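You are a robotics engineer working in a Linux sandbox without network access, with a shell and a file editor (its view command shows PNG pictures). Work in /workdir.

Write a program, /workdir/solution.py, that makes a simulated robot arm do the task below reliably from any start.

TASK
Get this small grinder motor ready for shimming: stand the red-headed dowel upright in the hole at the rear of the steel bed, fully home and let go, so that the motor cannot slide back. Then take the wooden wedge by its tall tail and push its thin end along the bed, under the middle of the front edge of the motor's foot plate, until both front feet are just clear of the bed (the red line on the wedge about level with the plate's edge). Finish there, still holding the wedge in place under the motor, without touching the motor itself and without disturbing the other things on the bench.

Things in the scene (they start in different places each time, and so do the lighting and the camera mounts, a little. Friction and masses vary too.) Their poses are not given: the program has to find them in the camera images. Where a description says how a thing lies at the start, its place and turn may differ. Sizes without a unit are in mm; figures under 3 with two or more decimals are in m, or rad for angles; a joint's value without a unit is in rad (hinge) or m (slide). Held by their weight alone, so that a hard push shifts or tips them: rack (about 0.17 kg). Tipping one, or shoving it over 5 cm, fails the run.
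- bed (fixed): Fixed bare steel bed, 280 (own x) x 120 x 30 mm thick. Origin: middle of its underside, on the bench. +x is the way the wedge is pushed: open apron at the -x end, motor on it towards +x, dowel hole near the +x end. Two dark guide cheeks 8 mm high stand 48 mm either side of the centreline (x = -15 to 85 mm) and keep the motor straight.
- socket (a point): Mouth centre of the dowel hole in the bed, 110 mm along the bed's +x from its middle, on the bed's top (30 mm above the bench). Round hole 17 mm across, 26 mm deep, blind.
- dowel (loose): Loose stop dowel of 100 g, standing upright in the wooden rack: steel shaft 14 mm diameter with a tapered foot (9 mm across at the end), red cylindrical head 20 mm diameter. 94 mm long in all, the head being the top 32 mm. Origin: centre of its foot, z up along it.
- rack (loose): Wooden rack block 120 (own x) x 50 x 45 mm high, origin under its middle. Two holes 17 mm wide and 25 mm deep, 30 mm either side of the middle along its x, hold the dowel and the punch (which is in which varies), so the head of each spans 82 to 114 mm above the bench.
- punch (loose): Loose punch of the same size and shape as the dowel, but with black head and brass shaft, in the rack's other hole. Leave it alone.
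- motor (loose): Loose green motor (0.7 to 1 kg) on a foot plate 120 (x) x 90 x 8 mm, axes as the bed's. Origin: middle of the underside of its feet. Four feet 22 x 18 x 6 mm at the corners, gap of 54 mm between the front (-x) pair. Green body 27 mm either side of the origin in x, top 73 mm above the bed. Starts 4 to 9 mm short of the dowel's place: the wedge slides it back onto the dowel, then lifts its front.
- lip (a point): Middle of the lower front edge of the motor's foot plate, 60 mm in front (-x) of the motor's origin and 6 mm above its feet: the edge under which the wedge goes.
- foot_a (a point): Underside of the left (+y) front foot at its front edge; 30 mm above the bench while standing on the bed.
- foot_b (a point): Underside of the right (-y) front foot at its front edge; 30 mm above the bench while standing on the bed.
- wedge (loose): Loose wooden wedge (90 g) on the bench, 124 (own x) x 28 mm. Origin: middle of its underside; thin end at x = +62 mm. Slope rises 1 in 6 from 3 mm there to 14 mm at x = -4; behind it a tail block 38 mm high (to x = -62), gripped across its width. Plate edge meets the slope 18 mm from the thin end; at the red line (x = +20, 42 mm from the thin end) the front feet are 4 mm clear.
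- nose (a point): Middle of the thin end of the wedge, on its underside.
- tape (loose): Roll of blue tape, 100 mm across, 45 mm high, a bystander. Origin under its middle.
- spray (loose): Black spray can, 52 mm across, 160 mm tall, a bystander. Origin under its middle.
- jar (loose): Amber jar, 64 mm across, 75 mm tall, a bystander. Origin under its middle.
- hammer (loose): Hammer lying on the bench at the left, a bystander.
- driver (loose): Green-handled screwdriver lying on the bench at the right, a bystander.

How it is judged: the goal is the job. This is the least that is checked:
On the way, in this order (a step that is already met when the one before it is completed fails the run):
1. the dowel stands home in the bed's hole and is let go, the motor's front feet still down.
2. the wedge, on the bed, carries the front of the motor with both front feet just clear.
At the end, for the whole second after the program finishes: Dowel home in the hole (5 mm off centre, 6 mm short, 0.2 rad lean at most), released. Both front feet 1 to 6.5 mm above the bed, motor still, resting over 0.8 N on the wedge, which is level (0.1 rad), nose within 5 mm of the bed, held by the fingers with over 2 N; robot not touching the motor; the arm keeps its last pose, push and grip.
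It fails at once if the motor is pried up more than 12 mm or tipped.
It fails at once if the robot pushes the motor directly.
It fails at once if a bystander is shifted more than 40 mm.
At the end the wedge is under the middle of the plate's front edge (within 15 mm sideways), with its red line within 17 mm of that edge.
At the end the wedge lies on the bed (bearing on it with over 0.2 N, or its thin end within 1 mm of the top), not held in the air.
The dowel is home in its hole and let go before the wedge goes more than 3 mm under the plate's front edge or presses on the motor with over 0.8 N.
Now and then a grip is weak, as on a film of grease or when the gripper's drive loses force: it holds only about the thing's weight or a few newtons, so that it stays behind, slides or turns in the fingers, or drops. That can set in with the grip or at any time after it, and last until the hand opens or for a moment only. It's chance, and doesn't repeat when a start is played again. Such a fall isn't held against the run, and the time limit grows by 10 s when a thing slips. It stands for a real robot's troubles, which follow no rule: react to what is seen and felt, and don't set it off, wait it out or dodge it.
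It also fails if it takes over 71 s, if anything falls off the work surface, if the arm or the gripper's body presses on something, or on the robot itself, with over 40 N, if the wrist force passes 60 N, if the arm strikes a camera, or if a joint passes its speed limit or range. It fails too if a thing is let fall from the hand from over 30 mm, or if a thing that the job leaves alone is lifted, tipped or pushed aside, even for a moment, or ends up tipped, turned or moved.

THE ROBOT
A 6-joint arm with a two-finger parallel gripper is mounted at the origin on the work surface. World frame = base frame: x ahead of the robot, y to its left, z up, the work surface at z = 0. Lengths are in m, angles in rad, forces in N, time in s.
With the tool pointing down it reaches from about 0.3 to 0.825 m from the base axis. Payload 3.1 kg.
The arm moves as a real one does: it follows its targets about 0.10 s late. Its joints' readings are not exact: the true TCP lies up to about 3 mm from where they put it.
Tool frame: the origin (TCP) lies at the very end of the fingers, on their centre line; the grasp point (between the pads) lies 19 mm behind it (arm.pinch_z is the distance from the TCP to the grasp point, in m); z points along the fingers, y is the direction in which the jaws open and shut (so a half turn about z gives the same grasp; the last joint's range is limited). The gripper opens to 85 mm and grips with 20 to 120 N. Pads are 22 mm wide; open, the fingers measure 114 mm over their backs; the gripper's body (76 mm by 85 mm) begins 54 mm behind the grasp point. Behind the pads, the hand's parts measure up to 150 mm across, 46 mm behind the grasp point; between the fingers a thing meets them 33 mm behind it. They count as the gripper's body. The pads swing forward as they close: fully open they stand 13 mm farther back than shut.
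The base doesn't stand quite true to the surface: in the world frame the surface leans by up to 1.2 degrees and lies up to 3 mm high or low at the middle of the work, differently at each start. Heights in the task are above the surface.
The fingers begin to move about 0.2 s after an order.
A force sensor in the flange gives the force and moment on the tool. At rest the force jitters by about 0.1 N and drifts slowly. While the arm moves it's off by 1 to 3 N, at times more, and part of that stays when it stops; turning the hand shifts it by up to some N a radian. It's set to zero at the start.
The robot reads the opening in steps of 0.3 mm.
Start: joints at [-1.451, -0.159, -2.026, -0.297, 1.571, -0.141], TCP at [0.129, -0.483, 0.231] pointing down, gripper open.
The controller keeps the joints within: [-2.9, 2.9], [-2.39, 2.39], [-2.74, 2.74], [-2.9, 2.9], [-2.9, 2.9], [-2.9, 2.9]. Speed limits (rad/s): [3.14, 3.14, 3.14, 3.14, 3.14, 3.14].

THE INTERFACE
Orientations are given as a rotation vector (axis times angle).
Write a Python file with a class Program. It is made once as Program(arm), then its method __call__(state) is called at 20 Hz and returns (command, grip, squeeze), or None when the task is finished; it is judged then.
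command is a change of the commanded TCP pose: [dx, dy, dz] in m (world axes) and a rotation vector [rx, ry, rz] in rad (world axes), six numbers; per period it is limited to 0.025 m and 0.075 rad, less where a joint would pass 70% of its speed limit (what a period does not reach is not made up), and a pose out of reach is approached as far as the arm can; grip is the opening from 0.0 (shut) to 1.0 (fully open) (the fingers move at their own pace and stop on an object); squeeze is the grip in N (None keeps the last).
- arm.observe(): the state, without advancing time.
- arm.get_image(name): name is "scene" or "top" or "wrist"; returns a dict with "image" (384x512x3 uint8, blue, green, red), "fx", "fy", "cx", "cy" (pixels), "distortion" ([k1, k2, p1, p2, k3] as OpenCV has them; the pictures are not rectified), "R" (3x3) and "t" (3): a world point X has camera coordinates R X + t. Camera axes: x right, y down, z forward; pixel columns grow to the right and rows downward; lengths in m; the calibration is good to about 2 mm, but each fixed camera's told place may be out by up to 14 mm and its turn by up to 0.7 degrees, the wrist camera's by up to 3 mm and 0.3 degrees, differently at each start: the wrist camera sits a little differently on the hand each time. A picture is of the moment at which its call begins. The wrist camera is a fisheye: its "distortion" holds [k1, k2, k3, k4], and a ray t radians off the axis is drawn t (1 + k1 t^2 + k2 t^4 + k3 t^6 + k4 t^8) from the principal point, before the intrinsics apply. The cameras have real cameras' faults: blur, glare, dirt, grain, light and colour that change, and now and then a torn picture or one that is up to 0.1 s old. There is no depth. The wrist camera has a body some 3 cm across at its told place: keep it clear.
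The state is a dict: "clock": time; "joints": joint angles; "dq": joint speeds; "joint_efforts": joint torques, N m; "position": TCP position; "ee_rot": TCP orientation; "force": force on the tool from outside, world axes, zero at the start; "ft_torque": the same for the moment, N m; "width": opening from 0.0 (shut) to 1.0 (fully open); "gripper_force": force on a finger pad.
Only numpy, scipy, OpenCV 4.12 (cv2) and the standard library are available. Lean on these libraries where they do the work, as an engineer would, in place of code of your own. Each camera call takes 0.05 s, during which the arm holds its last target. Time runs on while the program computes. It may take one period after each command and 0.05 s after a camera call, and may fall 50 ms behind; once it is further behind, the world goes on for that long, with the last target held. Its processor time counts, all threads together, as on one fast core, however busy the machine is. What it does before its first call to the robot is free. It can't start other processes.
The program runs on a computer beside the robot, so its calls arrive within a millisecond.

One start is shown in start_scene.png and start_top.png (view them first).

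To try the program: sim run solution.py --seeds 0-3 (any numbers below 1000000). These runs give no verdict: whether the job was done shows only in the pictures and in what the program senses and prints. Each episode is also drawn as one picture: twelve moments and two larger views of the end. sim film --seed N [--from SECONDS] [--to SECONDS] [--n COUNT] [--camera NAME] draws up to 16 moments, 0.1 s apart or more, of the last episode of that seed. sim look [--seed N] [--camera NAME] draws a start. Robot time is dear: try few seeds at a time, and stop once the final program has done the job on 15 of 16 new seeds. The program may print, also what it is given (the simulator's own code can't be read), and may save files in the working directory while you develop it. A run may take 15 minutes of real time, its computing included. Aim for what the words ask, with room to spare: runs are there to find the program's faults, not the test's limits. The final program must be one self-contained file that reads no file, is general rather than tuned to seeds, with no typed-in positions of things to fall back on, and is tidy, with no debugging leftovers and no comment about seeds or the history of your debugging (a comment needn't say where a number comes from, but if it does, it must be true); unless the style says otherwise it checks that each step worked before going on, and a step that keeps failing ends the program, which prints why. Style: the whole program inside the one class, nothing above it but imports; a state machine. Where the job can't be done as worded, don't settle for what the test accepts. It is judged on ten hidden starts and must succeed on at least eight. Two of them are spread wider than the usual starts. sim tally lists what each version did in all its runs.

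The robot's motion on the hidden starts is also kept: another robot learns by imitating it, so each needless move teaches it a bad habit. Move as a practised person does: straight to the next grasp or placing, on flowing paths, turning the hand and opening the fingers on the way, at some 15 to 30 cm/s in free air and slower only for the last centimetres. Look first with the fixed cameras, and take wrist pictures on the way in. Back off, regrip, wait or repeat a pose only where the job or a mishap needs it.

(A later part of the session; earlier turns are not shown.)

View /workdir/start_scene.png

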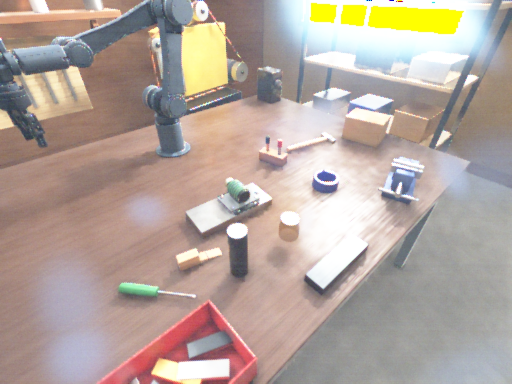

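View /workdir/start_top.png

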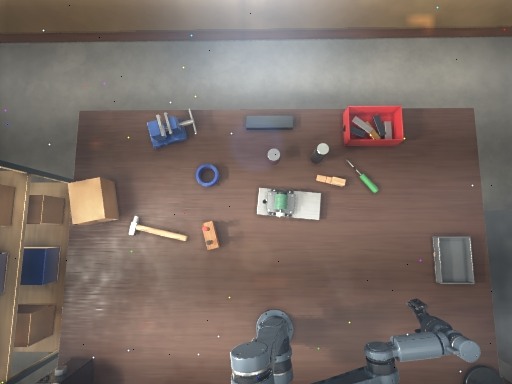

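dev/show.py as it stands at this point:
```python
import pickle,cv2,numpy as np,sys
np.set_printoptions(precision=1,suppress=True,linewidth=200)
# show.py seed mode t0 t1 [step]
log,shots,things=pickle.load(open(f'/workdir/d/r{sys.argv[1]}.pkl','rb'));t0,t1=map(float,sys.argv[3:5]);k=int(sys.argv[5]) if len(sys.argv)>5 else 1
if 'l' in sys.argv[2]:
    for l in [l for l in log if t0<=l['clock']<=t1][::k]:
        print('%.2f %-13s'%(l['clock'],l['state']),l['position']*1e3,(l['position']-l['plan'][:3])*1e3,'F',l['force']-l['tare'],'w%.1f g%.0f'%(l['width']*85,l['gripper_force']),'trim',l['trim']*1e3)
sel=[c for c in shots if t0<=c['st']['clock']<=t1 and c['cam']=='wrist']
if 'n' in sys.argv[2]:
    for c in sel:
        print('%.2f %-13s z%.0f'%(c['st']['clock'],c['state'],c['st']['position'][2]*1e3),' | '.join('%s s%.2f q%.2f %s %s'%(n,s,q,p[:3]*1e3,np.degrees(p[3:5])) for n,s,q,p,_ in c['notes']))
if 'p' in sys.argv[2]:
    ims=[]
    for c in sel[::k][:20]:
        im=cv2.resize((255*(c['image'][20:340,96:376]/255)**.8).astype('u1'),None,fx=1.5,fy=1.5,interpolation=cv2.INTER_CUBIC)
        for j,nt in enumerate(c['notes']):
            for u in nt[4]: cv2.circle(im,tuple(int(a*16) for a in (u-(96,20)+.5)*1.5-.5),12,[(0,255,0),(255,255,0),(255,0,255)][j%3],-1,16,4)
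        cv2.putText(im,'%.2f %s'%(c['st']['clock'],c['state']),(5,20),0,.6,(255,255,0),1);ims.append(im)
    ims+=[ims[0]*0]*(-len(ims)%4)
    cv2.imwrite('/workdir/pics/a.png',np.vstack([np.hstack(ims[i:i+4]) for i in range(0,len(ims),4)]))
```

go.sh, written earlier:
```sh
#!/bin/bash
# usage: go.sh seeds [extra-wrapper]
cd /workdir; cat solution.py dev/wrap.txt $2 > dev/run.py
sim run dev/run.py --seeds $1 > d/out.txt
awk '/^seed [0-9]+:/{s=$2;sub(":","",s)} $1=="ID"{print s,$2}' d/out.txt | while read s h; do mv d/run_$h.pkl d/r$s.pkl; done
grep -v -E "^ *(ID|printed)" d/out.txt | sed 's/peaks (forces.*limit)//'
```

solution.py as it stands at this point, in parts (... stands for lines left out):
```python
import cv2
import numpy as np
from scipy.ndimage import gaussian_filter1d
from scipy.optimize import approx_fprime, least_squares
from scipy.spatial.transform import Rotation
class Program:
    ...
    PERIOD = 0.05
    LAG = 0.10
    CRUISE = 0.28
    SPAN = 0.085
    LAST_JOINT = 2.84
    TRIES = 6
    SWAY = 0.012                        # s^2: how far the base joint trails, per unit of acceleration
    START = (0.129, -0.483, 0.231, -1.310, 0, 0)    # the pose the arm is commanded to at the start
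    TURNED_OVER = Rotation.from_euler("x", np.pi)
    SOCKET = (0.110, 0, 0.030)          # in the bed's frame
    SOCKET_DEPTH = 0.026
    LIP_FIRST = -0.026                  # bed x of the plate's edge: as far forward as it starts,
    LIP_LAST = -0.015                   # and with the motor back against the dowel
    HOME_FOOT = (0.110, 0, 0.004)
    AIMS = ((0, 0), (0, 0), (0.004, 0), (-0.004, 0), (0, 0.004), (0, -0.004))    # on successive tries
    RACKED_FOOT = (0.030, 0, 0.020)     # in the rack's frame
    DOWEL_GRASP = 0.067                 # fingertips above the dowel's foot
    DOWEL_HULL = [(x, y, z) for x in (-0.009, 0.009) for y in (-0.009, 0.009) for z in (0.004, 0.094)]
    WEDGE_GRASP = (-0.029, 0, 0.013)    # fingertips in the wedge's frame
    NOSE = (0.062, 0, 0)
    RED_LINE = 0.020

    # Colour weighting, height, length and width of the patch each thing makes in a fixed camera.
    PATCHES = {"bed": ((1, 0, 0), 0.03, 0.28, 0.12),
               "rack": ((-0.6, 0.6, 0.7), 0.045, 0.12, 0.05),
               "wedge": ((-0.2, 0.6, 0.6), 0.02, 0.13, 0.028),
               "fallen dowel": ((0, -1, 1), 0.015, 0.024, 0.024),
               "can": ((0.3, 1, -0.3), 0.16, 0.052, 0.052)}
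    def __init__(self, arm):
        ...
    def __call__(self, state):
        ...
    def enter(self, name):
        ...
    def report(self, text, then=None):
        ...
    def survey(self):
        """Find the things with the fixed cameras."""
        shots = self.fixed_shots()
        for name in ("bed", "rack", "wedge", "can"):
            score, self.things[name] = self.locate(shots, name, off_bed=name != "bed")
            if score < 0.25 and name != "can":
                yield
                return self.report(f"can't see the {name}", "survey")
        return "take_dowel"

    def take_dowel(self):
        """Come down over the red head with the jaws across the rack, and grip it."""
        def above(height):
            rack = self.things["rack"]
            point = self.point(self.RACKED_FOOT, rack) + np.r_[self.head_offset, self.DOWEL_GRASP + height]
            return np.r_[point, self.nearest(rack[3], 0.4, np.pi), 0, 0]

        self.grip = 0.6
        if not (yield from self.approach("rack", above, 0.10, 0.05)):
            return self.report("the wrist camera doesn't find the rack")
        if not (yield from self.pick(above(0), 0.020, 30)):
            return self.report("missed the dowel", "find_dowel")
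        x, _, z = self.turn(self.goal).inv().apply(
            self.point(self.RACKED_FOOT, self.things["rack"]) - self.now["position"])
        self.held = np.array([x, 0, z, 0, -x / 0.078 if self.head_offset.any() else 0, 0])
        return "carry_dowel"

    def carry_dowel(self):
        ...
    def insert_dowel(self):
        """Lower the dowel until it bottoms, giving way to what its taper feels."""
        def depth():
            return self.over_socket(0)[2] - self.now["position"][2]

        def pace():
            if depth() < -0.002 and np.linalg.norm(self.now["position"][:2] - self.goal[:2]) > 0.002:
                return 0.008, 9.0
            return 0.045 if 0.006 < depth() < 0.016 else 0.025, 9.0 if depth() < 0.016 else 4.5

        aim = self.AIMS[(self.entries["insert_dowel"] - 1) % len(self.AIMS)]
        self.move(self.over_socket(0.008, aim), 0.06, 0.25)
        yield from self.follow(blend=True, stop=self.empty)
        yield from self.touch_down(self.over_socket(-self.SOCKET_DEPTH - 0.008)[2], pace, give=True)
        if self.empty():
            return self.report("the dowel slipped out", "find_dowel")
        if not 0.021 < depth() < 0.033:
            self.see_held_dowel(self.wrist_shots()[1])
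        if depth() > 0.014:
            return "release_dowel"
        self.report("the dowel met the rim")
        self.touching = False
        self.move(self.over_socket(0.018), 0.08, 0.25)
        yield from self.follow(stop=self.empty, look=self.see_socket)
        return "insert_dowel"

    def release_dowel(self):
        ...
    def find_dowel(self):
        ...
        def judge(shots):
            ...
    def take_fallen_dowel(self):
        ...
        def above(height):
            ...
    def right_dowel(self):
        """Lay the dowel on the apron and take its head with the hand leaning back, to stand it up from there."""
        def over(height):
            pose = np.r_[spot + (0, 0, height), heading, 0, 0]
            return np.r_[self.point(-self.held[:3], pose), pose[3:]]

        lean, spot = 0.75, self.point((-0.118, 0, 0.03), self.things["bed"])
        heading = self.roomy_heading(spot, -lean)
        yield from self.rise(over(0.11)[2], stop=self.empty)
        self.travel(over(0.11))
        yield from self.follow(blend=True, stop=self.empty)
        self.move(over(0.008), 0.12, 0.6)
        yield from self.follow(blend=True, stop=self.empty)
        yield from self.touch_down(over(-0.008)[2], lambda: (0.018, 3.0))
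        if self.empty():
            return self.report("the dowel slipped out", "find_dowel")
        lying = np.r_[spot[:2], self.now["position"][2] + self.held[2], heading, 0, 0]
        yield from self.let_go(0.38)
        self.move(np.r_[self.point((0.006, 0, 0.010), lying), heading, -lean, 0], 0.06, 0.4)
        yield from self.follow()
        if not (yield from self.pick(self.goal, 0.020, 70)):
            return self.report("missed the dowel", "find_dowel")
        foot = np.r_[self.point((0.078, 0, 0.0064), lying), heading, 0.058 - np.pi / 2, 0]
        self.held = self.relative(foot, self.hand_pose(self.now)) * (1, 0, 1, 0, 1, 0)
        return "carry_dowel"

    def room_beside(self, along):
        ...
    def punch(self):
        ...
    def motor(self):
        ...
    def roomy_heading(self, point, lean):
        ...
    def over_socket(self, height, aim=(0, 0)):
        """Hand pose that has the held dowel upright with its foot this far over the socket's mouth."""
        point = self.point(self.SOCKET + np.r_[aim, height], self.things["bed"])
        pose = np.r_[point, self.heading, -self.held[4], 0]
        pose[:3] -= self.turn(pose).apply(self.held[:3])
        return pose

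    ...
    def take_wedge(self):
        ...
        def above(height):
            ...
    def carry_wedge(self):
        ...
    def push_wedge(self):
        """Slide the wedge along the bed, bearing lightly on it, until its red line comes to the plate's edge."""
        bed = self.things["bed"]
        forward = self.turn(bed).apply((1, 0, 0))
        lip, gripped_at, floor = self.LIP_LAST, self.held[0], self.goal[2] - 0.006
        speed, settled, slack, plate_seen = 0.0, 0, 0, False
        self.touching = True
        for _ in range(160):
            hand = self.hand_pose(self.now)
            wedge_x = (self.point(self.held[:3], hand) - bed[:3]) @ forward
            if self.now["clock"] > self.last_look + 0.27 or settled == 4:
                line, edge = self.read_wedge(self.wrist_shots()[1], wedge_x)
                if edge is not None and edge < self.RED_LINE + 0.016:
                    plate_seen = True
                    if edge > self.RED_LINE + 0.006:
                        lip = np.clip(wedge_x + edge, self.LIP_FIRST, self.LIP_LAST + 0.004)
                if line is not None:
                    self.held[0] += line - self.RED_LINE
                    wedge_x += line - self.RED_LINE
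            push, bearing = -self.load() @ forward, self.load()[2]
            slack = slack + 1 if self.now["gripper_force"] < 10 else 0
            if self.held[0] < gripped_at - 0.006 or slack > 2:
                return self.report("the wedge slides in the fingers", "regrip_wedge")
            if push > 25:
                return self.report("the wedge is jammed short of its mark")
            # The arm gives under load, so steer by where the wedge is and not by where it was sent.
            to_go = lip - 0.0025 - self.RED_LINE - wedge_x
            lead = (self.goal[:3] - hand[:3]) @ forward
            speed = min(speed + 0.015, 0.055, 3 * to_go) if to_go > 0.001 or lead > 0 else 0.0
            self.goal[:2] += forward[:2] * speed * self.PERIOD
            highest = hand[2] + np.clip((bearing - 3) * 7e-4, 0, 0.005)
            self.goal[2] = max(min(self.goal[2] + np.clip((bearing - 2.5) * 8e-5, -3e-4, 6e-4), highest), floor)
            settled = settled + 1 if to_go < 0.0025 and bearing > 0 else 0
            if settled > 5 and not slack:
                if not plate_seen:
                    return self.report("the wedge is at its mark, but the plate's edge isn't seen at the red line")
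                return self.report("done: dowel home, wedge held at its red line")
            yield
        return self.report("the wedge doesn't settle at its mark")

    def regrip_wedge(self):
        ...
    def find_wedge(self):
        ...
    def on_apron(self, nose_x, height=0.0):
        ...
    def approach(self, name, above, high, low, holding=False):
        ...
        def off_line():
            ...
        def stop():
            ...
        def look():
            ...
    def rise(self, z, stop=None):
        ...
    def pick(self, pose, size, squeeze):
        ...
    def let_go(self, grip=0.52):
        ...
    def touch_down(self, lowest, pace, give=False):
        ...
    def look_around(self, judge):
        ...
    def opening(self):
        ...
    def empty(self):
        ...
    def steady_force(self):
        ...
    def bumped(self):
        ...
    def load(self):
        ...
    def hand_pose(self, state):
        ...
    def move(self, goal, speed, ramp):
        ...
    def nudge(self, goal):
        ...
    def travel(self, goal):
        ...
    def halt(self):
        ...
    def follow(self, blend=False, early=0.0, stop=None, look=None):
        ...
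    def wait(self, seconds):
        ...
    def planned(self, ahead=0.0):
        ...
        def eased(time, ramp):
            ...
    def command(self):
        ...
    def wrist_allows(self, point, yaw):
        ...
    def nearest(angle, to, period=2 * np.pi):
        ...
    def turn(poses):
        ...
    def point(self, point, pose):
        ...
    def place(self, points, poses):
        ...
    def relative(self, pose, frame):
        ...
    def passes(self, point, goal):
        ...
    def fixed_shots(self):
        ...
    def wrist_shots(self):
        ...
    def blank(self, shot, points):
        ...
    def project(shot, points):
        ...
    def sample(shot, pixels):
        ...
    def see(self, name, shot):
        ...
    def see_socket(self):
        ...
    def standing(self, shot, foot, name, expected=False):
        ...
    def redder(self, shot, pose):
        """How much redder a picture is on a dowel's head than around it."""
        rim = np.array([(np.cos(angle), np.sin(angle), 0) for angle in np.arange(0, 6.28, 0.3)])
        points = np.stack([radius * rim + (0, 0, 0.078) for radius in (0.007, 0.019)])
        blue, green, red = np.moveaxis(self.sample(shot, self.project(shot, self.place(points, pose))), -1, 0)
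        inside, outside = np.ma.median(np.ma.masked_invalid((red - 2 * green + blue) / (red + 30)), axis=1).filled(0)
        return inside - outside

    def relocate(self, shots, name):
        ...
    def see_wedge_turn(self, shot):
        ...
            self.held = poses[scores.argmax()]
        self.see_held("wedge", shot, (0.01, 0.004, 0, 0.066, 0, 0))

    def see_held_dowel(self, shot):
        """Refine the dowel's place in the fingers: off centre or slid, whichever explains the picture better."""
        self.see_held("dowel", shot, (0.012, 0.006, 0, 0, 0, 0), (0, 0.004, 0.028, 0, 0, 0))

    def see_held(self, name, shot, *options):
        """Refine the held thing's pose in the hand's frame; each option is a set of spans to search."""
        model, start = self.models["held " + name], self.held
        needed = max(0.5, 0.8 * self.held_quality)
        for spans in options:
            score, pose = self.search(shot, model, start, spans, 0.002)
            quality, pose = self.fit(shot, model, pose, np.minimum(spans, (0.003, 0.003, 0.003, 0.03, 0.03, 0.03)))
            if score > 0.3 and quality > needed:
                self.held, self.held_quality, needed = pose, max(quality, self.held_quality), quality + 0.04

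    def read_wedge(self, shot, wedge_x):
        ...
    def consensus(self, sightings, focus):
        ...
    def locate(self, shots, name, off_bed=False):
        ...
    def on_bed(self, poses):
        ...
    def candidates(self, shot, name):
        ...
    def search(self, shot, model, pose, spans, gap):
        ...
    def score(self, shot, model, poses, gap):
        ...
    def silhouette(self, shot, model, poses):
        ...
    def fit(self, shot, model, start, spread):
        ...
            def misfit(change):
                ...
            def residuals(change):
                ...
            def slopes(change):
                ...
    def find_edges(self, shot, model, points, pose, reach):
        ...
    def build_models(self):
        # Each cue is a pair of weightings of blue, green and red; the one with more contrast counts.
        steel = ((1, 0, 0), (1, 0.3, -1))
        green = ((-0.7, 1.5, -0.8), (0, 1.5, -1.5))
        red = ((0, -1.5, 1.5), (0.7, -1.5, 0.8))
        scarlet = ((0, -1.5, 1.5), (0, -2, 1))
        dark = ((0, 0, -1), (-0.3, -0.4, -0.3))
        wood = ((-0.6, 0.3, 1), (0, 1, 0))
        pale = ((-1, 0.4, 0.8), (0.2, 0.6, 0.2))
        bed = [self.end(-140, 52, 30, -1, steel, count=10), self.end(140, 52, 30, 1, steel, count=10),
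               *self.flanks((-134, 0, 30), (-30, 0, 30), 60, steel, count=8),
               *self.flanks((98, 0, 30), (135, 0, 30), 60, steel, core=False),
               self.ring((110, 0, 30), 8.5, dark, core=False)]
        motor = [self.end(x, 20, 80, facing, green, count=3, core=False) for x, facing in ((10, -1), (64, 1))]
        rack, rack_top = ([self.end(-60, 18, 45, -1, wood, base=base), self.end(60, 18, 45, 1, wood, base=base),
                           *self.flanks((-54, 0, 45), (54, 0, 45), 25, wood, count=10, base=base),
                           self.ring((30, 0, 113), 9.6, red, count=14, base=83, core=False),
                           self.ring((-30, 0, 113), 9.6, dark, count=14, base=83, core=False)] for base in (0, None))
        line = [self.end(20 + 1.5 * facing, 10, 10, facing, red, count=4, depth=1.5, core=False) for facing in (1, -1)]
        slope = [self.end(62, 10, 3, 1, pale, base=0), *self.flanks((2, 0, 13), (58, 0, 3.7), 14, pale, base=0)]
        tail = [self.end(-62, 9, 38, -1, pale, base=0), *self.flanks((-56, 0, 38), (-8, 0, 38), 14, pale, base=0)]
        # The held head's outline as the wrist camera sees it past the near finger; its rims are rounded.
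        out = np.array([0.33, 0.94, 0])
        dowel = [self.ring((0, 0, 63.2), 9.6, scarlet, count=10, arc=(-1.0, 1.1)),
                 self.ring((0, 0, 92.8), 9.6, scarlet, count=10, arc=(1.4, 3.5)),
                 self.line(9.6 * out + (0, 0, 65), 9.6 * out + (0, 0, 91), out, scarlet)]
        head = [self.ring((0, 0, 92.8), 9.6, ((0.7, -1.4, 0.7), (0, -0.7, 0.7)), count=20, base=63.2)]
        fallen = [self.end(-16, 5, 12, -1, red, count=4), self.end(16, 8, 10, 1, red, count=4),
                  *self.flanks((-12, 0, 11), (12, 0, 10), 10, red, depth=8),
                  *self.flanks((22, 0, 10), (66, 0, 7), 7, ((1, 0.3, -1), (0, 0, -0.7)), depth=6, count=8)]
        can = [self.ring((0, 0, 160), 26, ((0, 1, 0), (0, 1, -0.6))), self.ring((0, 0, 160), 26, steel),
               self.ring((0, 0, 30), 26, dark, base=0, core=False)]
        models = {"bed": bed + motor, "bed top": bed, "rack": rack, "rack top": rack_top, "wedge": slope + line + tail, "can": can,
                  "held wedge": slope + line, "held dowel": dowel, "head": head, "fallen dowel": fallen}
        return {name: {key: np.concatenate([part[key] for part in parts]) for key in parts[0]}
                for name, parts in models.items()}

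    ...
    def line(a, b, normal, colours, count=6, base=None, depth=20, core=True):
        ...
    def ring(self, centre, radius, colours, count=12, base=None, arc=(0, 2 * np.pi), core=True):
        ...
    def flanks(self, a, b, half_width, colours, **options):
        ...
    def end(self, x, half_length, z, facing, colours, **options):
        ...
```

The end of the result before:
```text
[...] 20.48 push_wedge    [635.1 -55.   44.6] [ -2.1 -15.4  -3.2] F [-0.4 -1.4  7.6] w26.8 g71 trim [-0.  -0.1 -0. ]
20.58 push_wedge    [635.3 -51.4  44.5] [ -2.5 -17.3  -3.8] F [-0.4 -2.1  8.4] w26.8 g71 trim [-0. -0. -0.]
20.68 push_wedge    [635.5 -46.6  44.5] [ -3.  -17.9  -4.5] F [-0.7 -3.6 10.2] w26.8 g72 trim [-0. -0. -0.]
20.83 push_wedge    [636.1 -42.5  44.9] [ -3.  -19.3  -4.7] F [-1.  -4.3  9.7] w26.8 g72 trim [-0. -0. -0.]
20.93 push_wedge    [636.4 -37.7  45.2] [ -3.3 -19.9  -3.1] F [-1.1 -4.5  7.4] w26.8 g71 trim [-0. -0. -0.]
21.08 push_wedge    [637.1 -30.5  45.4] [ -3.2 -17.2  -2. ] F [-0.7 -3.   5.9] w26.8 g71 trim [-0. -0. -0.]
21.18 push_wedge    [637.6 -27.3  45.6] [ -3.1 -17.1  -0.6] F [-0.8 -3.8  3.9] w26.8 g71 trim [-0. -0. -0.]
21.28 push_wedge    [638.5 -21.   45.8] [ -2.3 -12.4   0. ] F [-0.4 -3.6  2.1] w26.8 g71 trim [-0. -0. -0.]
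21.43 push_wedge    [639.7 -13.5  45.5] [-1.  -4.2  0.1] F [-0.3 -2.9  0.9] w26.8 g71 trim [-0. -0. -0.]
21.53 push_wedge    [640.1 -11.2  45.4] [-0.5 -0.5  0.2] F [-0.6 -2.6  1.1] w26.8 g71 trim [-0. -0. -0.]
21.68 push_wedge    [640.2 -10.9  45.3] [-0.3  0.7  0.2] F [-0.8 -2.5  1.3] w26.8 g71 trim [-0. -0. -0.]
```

```bash
cd /workdir && cat > dev/pl2.py <<'E'
import pickle,numpy as np,sys
np.set_printoptions(precision=0,suppress=True,linewidth=220)
for sd in map(int,sys.argv[1:]):
    log,shots,things=pickle.load(open(f'/workdir/d/r{sd}.pkl','rb'))
    L=[l for l in log if l['state']=='push_wedge'];b=things['bed'];f=np.array([np.cos(b[3]),np.sin(b[3]),0])
    if not L: continue
    print(sd,'lead',np.array([(l['plan'][:3]-l['position'])@f*1e3 for l in L[::-4][::-1]]),'Fz',np.array([(l['force']-l['tare'])[2] for l in L[::-4][::-1]]),'tare',L[0]['tare'])
E
python3 dev/pl2.py $(seq 32 48)
```

```text
32 lead [ 0. 10. 18. 17. 16. 18. 20. 17.  4. -1.] Fz [ 4.  7.  7.  6.  8. 10.  7.  4.  1.  1.] tare [ 2.  3. -1.]
33 lead [ 1. 10. 15. 11.  9.  9.  4.  1.  0.] Fz [ 8.  5.  7. -0.  2.  1.  2.  2.  3.] tare [ 0. -2. -1.]
34 lead [ 7. 14.  7.  9.  9.  5.  1.  0.] Fz [6. 5. 4. 5. 2. 2. 2. 2.] tare [ 2.  1. -1.]
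35 lead [ 1.  9. 10.  7.  7.  8.  4.  1.  0.] Fz [6. 4. 3. 3. 4. 3. 2. 2. 2.] tare [-0.  4. -1.]
36 lead [ 7. 11.  6.  8.  9.  5.  1.  0.] Fz [5. 4. 4. 3. 3. 1. 1. 0.] tare [-0.  4. -1.]
37 lead [ 4.  6.  7.  7. 10.  6.  1.  1.  0. -0.] Fz [ 8.  5.  7.  5.  2.  1. -0. -1.  3.  7.] tare [ 7. -2. -1.]
38 lead [11. 10.  7.  8.  8.  4.  2.  1.  0.] Fz [3. 6. 5. 2. 1. 1. 1. 3. 3.] tare [ 0.  2. -1.]
39 lead [ 7. 15. 13. 15. 18. 16.  3. -0.] Fz [7. 6. 6. 6. 7. 5. 3. 3.] tare [-2. -2. -1.]
40 lead [ 2. 11.  9.  8.  8.  9.  5.  2.  1.  0.] Fz [ 5.  4.  2.  3.  5.  2. -1. -3.  4.  6.] tare [-0. -1. -1.]
41 lead [2. 8. 7. 7. 8. 9. 4. 1. 0. 0. 0.] Fz [ 6.  5.  4.  2.  4.  3.  2. -1. -4.  4.  7.] tare [ 1. -1. -0.]
42 lead [ 7. 11.  6. 10.  9.  5.  1.  0.] Fz [6. 4. 4. 4. 3. 2. 2. 2.] tare [-2. -1. -1.]
43 lead [ 9. 11.  9. 11. 12. 10.  2.  0.] Fz [3. 8. 6. 5. 5. 5. 3. 3.] tare [-2. -3. -0.]
44 lead [9. 8. 6. 8. 8. 4. 2. 1. 0.] Fz [4. 3. 5. 3. 2. 1. 1. 2. 3.] tare [-2. -4. -1.]
45 lead [ 8. 17. 15. 17. 20. 20. 13. 12.] Fz [8. 6. 7. 7. 8. 7. 6. 6.] tare [-4. -1. -0.]
46 lead [8. 8. 5. 7. 9. 5. 1. 0.] Fz [5. 3. 2. 3. 3. 2. 1. 0.] tare [ 2. -2. -1.]
48 lead [ 7.  8.  6.  9. 11.  9.  4.  3.] Fz [8. 6. 7. 8. 8. 7. 7. 7.] tare [-3.  1. -1.]
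```

```bash
cd /workdir && cp solution.py dev/v8.py && python3 - <<'E'
s=open('solution.py').read()
def rep(a,b):
    global s
    assert s.count(a)==1,(s.count(a),a)
    s=s.replace(a,b)
rep('''    DOWEL_HULL = [(x, y, z) for x in (-0.009, 0.009) for y in (-0.009, 0.009) for z in (0.004, 0.094)]
''','''    HEAD_HEIGHT = 0.078                 # middle of the head, the origin of a held or fallen dowel, above the foot
    DOWEL_HULL = [(x, y, z) for x in (-0.009, 0.009) for y in (-0.009, 0.009) for z in (-0.074, 0.016)]
''')
rep('''        x, _, z = self.turn(self.goal).inv().apply(
            self.point(self.RACKED_FOOT, self.things["rack"]) - self.now["position"])
        self.held = np.array([x, 0, z, 0, -x / 0.078 if self.head_offset.any() else 0, 0])
''','''        axis = np.r_[self.head_offset, self.HEAD_HEIGHT]
        head = self.point(self.RACKED_FOOT, self.things["rack"]) + axis
        (x, _, z), (lean, _, _) = self.turn(self.goal).inv().apply([head - self.now["position"], axis])
        self.held = np.array([x, 0, z, 0, lean / self.HEAD_HEIGHT, 0])
''')
rep('''        self.report("the dowel met the rim")
        self.touching = False
        self.move(self.over_socket(0.018), 0.08, 0.25)
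        yield from self.follow(stop=self.empty, look=self.see_socket)
        return "insert_dowel"
''','''        self.report("the dowel missed the socket")
        self.touching, self.held_quality = False, 0.0
        self.move(self.goal + (0, 0, 0.016, 0, 0, 0), 0.08, 0.25)
        yield from self.follow(stop=self.empty, look=self.see_socket)
        self.see_dowel_swing()
        self.move(self.over_socket(0.02), 0.08, 0.25)
        yield from self.follow(blend=True, stop=self.empty)
        return "insert_dowel"
''')
rep('''        foot = np.r_[self.point((0.078, 0, 0.0064), lying), heading, 0.058 - np.pi / 2, 0]
        self.held = self.relative(foot, self.hand_pose(self.now)) * (1, 0, 1, 0, 1, 0)
''','''        head = np.r_[self.point((0, 0, 0.011), lying), heading, 0.058 - np.pi / 2, 0]
        self.held = self.relative(head, self.hand_pose(self.now)) * (1, 0, 1, 0, 1, 0)
''')
rep('''self.SOCKET + np.r_[aim, height], self.things["bed"])''','''self.SOCKET + np.r_[aim, height + self.HEAD_HEIGHT], self.things["bed"])''')
rep('''            speed = min(speed + 0.015, 0.055, 3 * to_go) if to_go > 0.001 or lead > 0 else 0.0
''','''            speed = min(speed + 0.015, 0.055, 3 * to_go) if to_go > 0.001 or lead > 0 else 0.0
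            if to_go < 0.0025 and lead > 0.004:
                speed = -4 * lead       # unwind the arm, or it could creep on later
''')
rep("if settled > 5 and not slack:","if settled > 5 and lead < 0.005 and not slack:")
rep('''    def see_held(self, name''','''    def see_dowel_swing(self):
        """Notice if the dowel has swung about the pads. Shadows can feign that, so two pictures must agree."""
        model, swung = self.models["held dowel"], []
        for _ in range(2):
            shot = self.wrist_shots()[1]
            plain, _ = self.fit(shot, model, self.held, (0.002, 0.002, 0.002, 0, 0, 0))
            _, pose = self.search(shot, model, self.held, (0.008, 0.002, 0, 0, 0.4, 0), 0.002)
            quality, pose = self.fit(shot, model, pose, (0.003, 0.003, 0, 0, 0.06, 0))
            if quality > max(0.55, plain + 0.08) and abs(pose[4] - self.held[4]) > 0.07:
                swung.append(pose)
        if len(swung) == 2 and abs(swung[0][4] - swung[1][4]) < 0.05:
            self.held = np.mean(swung, axis=0)

    def see_held(self, name''')
rep('''        dowel = [self.ring((0, 0, 63.2), 9.6, scarlet, count=10, arc=(-1.0, 1.1)),
                 self.ring((0, 0, 92.8), 9.6, scarlet, count=10, arc=(1.4, 3.5)),
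                 self.line(9.6 * out + (0, 0, 65), 9.6 * out + (0, 0, 91), out, scarlet)]''','''        dowel = [self.ring((0, 0, -14.8), 9.6, scarlet, count=10, arc=(-1.0, 1.1)),
                 self.ring((0, 0, 14.8), 9.6, scarlet, count=10, arc=(1.4, 3.5)),
                 self.line(9.6 * out - (0, 0, 13), 9.6 * out + (0, 0, 13), out, scarlet)]''')
rep("rim + (0, 0, 0.078) for","rim + (0, 0, self.HEAD_HEIGHT) for")
rep('''"rack top": rack_top, "wedge": slope + line + tail, "can": can,
                  "held wedge": slope + line, "held dowel": dowel, "head": head, "fallen dowel": fallen}''','''"rack top": rack_top, "can": can,
                  "wedge": slope + line + tail, "held wedge": slope + line,
                  "held dowel": dowel, "head": head, "fallen dowel": fallen}''')
open('solution.py','w').write(s)
E
cat > dev/sw.txt <<'E'

Base2=Program
class Program(Base2):
    def pick(s,pose,size,sq):
        if s.state=='take_dowel':
            a=SW; pose=pose.copy(); pose[4]+=a; pose[:3]+=(0,0,0.011)-s.turn(pose).apply((0,0,0.011))
            r=yield from Base2.pick(s,pose,size,sq)
            s.goal[4]=0; s.moves.append((s.plan_time+0.9,0.3,0.3,np.array([0,0,0,0,-a,0])))
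            return r
        return (yield from Base2.pick(s,pose,size,sq))
    def see_dowel_swing(s):
        Base2.see_dowel_swing(s);print('held',s.held.round(3))
E
(echo "SW=-0.18"; cat dev/sw.txt) > dev/sw1.txt; (echo "SW=0.16"; cat dev/sw.txt) > dev/sw2.txt
dev/go.sh 47,33 dev/sw1.txt; dev/go.sh 36 dev/sw2.txt
```

```text
seed 47: ran (22.28 s, 0.08 s of it while the program computed)
  : {'wrist_N': 17.52, 'joint_speed': 0.43}
    6.3 s, carry_dowel: the dowel slipped out
    7.1 s, find_dowel: the dowel stands in the rack
    12.1 s, insert_dowel: the dowel missed the socket
    held [0.005 0.003 0.01  0.    0.    0.   ]
    13.7 s, insert_dowel: the dowel missed the socket
    held [0.009 0.    0.01  0.    0.    0.   ]
    15.2 s, insert_dowel: the dowel missed the socket
    held [0.009 0.    0.01  0.    0.    0.   ]
    16.8 s, insert_dowel: the dowel missed the socket
    held [0.009 0.    0.01  0.    0.    0.   ]
    18.3 s, insert_dowel: the dowel missed the socket
    held [0.009 0.    0.01  0.    0.    0.   ]
    19.9 s, insert_dowel: the dowel missed the socket
    held [ 0.005 -0.004  0.01   0.     0.     0.   ]
    21.0 s, insert_dowel: giving up: insert_dowel was tried 6 times
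    take_dowel@0.0 carry_dowel@5.7 find_dowel@6.3 [bed 0.00] [rack 1.00] take_dowel@7.1 carry_dowel@9.1 insert_dowel@11.6 (True 42.6) insert_dowel@13.2 (True 45.6) insert_dowel@14.8 (True 46.4) insert_dowel@16.3 (True 46.8) insert_dowel@17.9 (True 46.9) insert_dowel@19.4 (True 46.8) insert_dowel@21.0
     [ 0.9 -0.6 -0.4]
seed 33: ran (21.13 s, 0.13 s of it while the program computed)
  : {'wrist_N': 12.19, 'joint_speed': 0.54}
    19.8 s, push_wedge: done: dowel home, wedge held at its red line
    take_dowel@0.0 carry_dowel@6.0 insert_dowel@8.4 (False -0.1) release_dowel@10.4 [bed 0.95] take_wedge@11.2 carry_wedge@15.0 (True 7.8) push_wedge@17.8 None@19.8
    20/- 20/- 20/- 20/48 20/40 20/27 -/24 -/23 [-0.4 -3.6  2.8]
seed 33 drawn, picture: /workdir/pics/film_122_33.png
seed 47 drawn, picture: /workdir/pics/film_122_47.png
2 run
seed 36: ran (21.94 s, 0.19 s of it while the program computed)
  : {'wrist_N': 11.37, 'joint_speed': 0.45}
    10.2 s, insert_dowel: the dowel missed the socket
    held [ 0.001 -0.002  0.014  0.     0.     0.   ]
    12.0 s, insert_dowel: the dowel missed the socket
    held [ 0.001 -0.002  0.014  0.     0.     0.   ]
    13.9 s, insert_dowel: the dowel missed the socket
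    held [ 0.001 -0.002  0.014  0.     0.     0.   ]
    15.7 s, insert_dowel: the dowel missed the socket
    held [ 0.001 -0.002  0.014  0.     0.     0.   ]
    17.6 s, insert_dowel: the dowel missed the socket
    held [ 0.001 -0.002  0.014  0.     0.     0.   ]
    19.5 s, insert_dowel: the dowel missed the socket
    held [ 0.001 -0.002  0.014  0.     0.     0.   ]
    20.6 s, insert_dowel: giving up: insert_dowel was tried 6 times
    take_dowel@0.0 carry_dowel@6.9 insert_dowel@9.5 (True 37.9) insert_dowel@11.3 (True 38.2) insert_dowel@13.1 (True 38.4) insert_dowel@15.0 (True 37.4) insert_dowel@16.8 (True 38.4) insert_dowel@18.7 (True 38.2) insert_dowel@20.6
     [ 0.1  0.4 -0.4]
seed 36 drawn, picture: /workdir/pics/film_123_36.png
1 run
```

```bash
cd /workdir && python3 dev/show.py 36 np 8 15 2; cp pics/a.png pics/b.png; python3 dev/show.py 47 np 10 17 2
```

View /workdir/pics/a.png

View /workdir/pics/b.png

```text
8.64 carry_dowel   z165 held dowel s0.62 q0.54 [-0.6 -1.7 10.1] [0. 0.] | held dowel s0.62 q0.77 [ 0.9 -2.4 13.9] [0. 0.] | bed top s0.23 q0.22 [502.7  36.1   0.7] [83.9  0. ]
8.89 carry_dowel   z164 held dowel s0.63 q0.85 [ 1.1 -2.4 13.9] [0. 0.] | held dowel s0.63 q0.81 [ 0.9 -2.3 13.6] [0. 0.] | bed top s0.21 q0.20 [516.5  37.4   0.7] [90.4  0. ]
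9.14 carry_dowel   z160 held dowel s0.63 q0.88 [ 0.9 -2.3 13.9] [0. 0.] | held dowel s0.63 q0.88 [ 1.1 -2.4 14.2] [0. 0.] | bed top s0.33 q0.33 [508.3  33.4   1.3] [86.7  0. ]
9.39 carry_dowel   z153 held dowel s0.64 q0.88 [ 0.9 -2.3 13.9] [0. 0.] | held dowel s0.64 q0.88 [ 0.9 -2.3 14. ] [0. 0.] | bed top s0.41 q0.43 [509.5  33.3   1.3] [87.3  0. ]
10.19 insert_dowel  z99 held dowel s0.65 q0.92 [ 0.6 -2.3 13.9] [0. 0.] | held dowel s0.65 q0.88 [ 0.9 -2.5 14.7] [0. 0.]
10.44 insert_dowel  z100 held dowel s0.65 q0.92 [ 0.6 -2.4 13.9] [0. 0.] | held dowel s0.65 q0.92 [ 0.6 -2.4 14. ] [0. 0.] | bed top s0.36 q0.37 [510.1  32.3   1.2] [87.3  0. ]
10.69 insert_dowel  z107 held dowel s0.65 q0.92 [ 0.7 -2.3 13.9] [0. 0.] | held dowel s0.65 q0.92 [ 0.6 -2.4 14. ] [0. 0.] | bed top s0.39 q0.40 [509.6  32.4   1.2] [87.1  0. ]
10.94 insert_dowel  z115 held dowel s0.39 q0.88 [ 0.8 -2.5 14.4] [0. 0.] | held dowel s0.65 q0.96 [ 0.6 -2.4 13.9] [ 0.  -1.8]
10.99 insert_dowel  z115 held dowel s0.65 q0.92 [ 0.8 -2.5 14.4] [0. 0.] | held dowel s0.65 q0.96 [ 0.6 -2.4 13.9] [ 0.  -1.4]
11.99 insert_dowel  z100 held dowel s0.65 q0.92 [ 0.6 -2.3 13.9] [0. 0.] | held dowel s0.64 q0.88 [ 0.7 -2.5 14.4] [0. 0.]
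12.24 insert_dowel  z100 held dowel s0.65 q0.92 [ 0.6 -2.4 13.9] [0. 0.] | held dowel s0.65 q0.92 [ 0.6 -2.4 13.9] [0. 0.] | bed top s0.35 q0.39 [509.2  36.9   1.4] [86.8  0. ]
12.49 insert_dowel  z107 held dowel s0.65 q0.92 [ 0.6 -2.4 13.9] [0. 0.] | held dowel s0.65 q0.92 [ 0.6 -2.4 13.9] [0. 0.] | bed top s0.39 q0.38 [509.6  32.4   1.3] [87.2  0. ]
12.74 insert_dowel  z115 held dowel s0.39 q0.92 [ 0.9 -2.4 14.4] [0. 0.] | held dowel s0.65 q0.92 [ 0.6 -2.4 13.9] [ 0.  -1.5]
12.79 insert_dowel  z115 held dowel s0.65 q0.88 [ 0.8 -2.5 14.4] [0. 0.] | held dowel s0.65 q0.96 [ 0.6 -2.4 13.9] [ 0. -2.]
13.89 insert_dowel  z100 held dowel s0.65 q0.88 [ 0.6 -2.3 13.9] [0. 0.] | held dowel s0.65 q0.88 [ 0.6 -2.3 14. ] [0. 0.]
14.14 insert_dowel  z100 held dowel s0.64 q0.92 [ 0.6 -2.4 13.9] [0. 0.] | held dowel s0.65 q0.92 [ 0.6 -2.4 13.9] [0. 0.] | bed top s0.35 q0.37 [509.9  32.3   1.1] [87.3  0. ]
14.39 insert_dowel  z107 held dowel s0.65 q0.92 [ 0.7 -2.4 13.9] [0. 0.] | held dowel s0.65 q0.92 [ 0.6 -2.3 13.8] [0. 0.] | bed top s0.37 q0.38 [510.   32.4   1.2] [87.3  0. ]
14.64 insert_dowel  z115 held dowel s0.37 q0.92 [ 0.9 -2.5 14.4] [0. 0.] | held dowel s0.65 q0.96 [ 0.6 -2.4 13.9] [ 0.  -1.6]
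14.69 insert_dowel  z115 held dowel s0.65 q0.92 [ 0.9 -2.5 14.4] [0. 0.] | held dowel s0.64 q0.96 [ 0.6 -2.4 13.9] [ 0.  -1.5]
10.93 carry_dowel   z161 held dowel s0.56 q0.27 [ 1.  -2.  10.2] [0. 0.] | held dowel s0.61 q0.35 [-1.8  1.1  2.1] [0. 0.] | bed top s0.35 q0.43 [555.7 -31.1   0.4] [74.7  0. ]
11.18 carry_dowel   z160 held dowel s0.56 q0.23 [ 1.6 -2.3 10.2] [0. 0.] | held dowel s0.59 q0.42 [-1.8  2.   0.7] [0. 0.] | bed top s0.38 q0.42 [555.7 -32.   -0.5] [74.3  0. ]
11.43 carry_dowel   z151 held dowel s0.51 q0.48 [ 7.5 -0.4 10.2] [0. 0.] | held dowel s0.57 q0.46 [-1.8  1.8  0.9] [0. 0.] | bed top s0.41 q0.45 [559.9 -34.1  -2.8] [76.1  0. ]
12.08 insert_dowel  z105 held dowel s0.49 q0.31 [ 2.2 -2.6 10.2] [0. 0.] | held dowel s0.57 q0.42 [-1.8  1.8  0.8] [0. 0.]
12.33 insert_dowel  z101 held dowel s0.57 q0.33 [ 1.6 -2.6 10.2] [0. 0.] | held dowel s0.59 q0.31 [-1.8 -0.5  3.3] [0. 0.] | bed top s0.38 q0.40 [561.3 -35.   -3.7] [76.8  0. ]
12.58 insert_dowel  z114 held dowel s0.48 q0.54 [ 5.2  2.8 10.2] [0. 0.] | held dowel s0.56 q0.47 [-1.8  2.8 -0. ] [0. 0.] | bed top s0.39 q0.40 [559.5 -34.5  -3.9] [75.9  0. ]
12.83 insert_dowel  z120 held dowel s0.39 q0.47 [ 5.   2.5 10.2] [0. 0.] | held dowel s0.62 q0.54 [ 3.2 -0.8 10.2] [ 0.  18.7]
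12.88 insert_dowel  z121 held dowel s0.62 q0.46 [ 5.   2.6 10.2] [0. 0.] | held dowel s0.62 q0.50 [ 3.2 -0.8 10.2] [ 0.  18.7]
13.68 insert_dowel  z106 held dowel s0.48 q0.60 [ 9.4  0.5 10.2] [0. 0.] | held dowel s0.47 q0.42 [5.2 3.  1.9] [0. 0.]
13.93 insert_dowel  z107 held dowel s0.47 q0.35 [ 7.  -5.2 10.2] [0. 0.] | held dowel s0.46 q0.39 [ 9.4  0.3 14.4] [0. 0.] | bed top s0.35 q0.37 [559.6 -34.7  -4. ] [76.  0.]
14.18 insert_dowel  z113 held dowel s0.46 q0.44 [12.2  3.9 10.2] [0. 0.] | held dowel s0.45 q0.47 [9.4 6.  2.1] [0. 0.] | bed top s0.37 q0.37 [559.6 -34.6  -4. ] [76.  0.]
14.43 insert_dowel  z121 held dowel s0.37 q0.51 [10.  -0.7  9.4] [0. 0.] | held dowel s0.62 q0.50 [ 3.2 -0.8 10.2] [ 0.  18.4]
14.48 insert_dowel  z122 held dowel s0.62 q0.46 [ 9.9 -0.6  9.5] [0. 0.] | held dowel s0.62 q0.50 [ 3.2 -0.8 10.2] [ 0.  18.4]
15.23 insert_dowel  z107 held dowel s0.46 q0.35 [ 6.5 -4.7 10.2] [0. 0.] | held dowel s0.47 q0.44 [ 9.4  0.8 14.8] [0. 0.]
15.48 insert_dowel  z107 held dowel s0.47 q0.44 [ 8.8  0.2 10.2] [0. 0.] | held dowel s0.47 q0.39 [9.4 0.2 8.3] [0. 0.] | bed top s0.35 q0.37 [559.7 -34.7  -4.1] [76.1  0. ]
15.73 insert_dowel  z114 held dowel s0.46 q0.36 [12.5  0.4 10.2] [0. 0.] | held dowel s0.46 q0.35 [ 9.4  4.7 -0.3] [0. 0.] | bed top s0.37 q0.37 [559.4 -34.5  -4.1] [75.9  0. ]
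15.98 insert_dowel  z122 held dowel s0.37 q0.45 [10.  -0.3  9.5] [0. 0.] | held dowel s0.62 q0.50 [ 3.2 -0.8 10.2] [ 0.  18.5]
16.03 insert_dowel  z122 held dowel s0.62 q0.42 [ 9.9 -0.3  9.6] [0. 0.] | held dowel s0.62 q0.50 [ 3.1 -0.8 10.2] [ 0.  18.4]
16.78 insert_dowel  z107 held dowel s0.44 q0.35 [ 0.6 -3.2 10.2] [0. 0.] | held dowel s0.39 q0.47 [9.4 0.7 6.4] [0. 0.]
```

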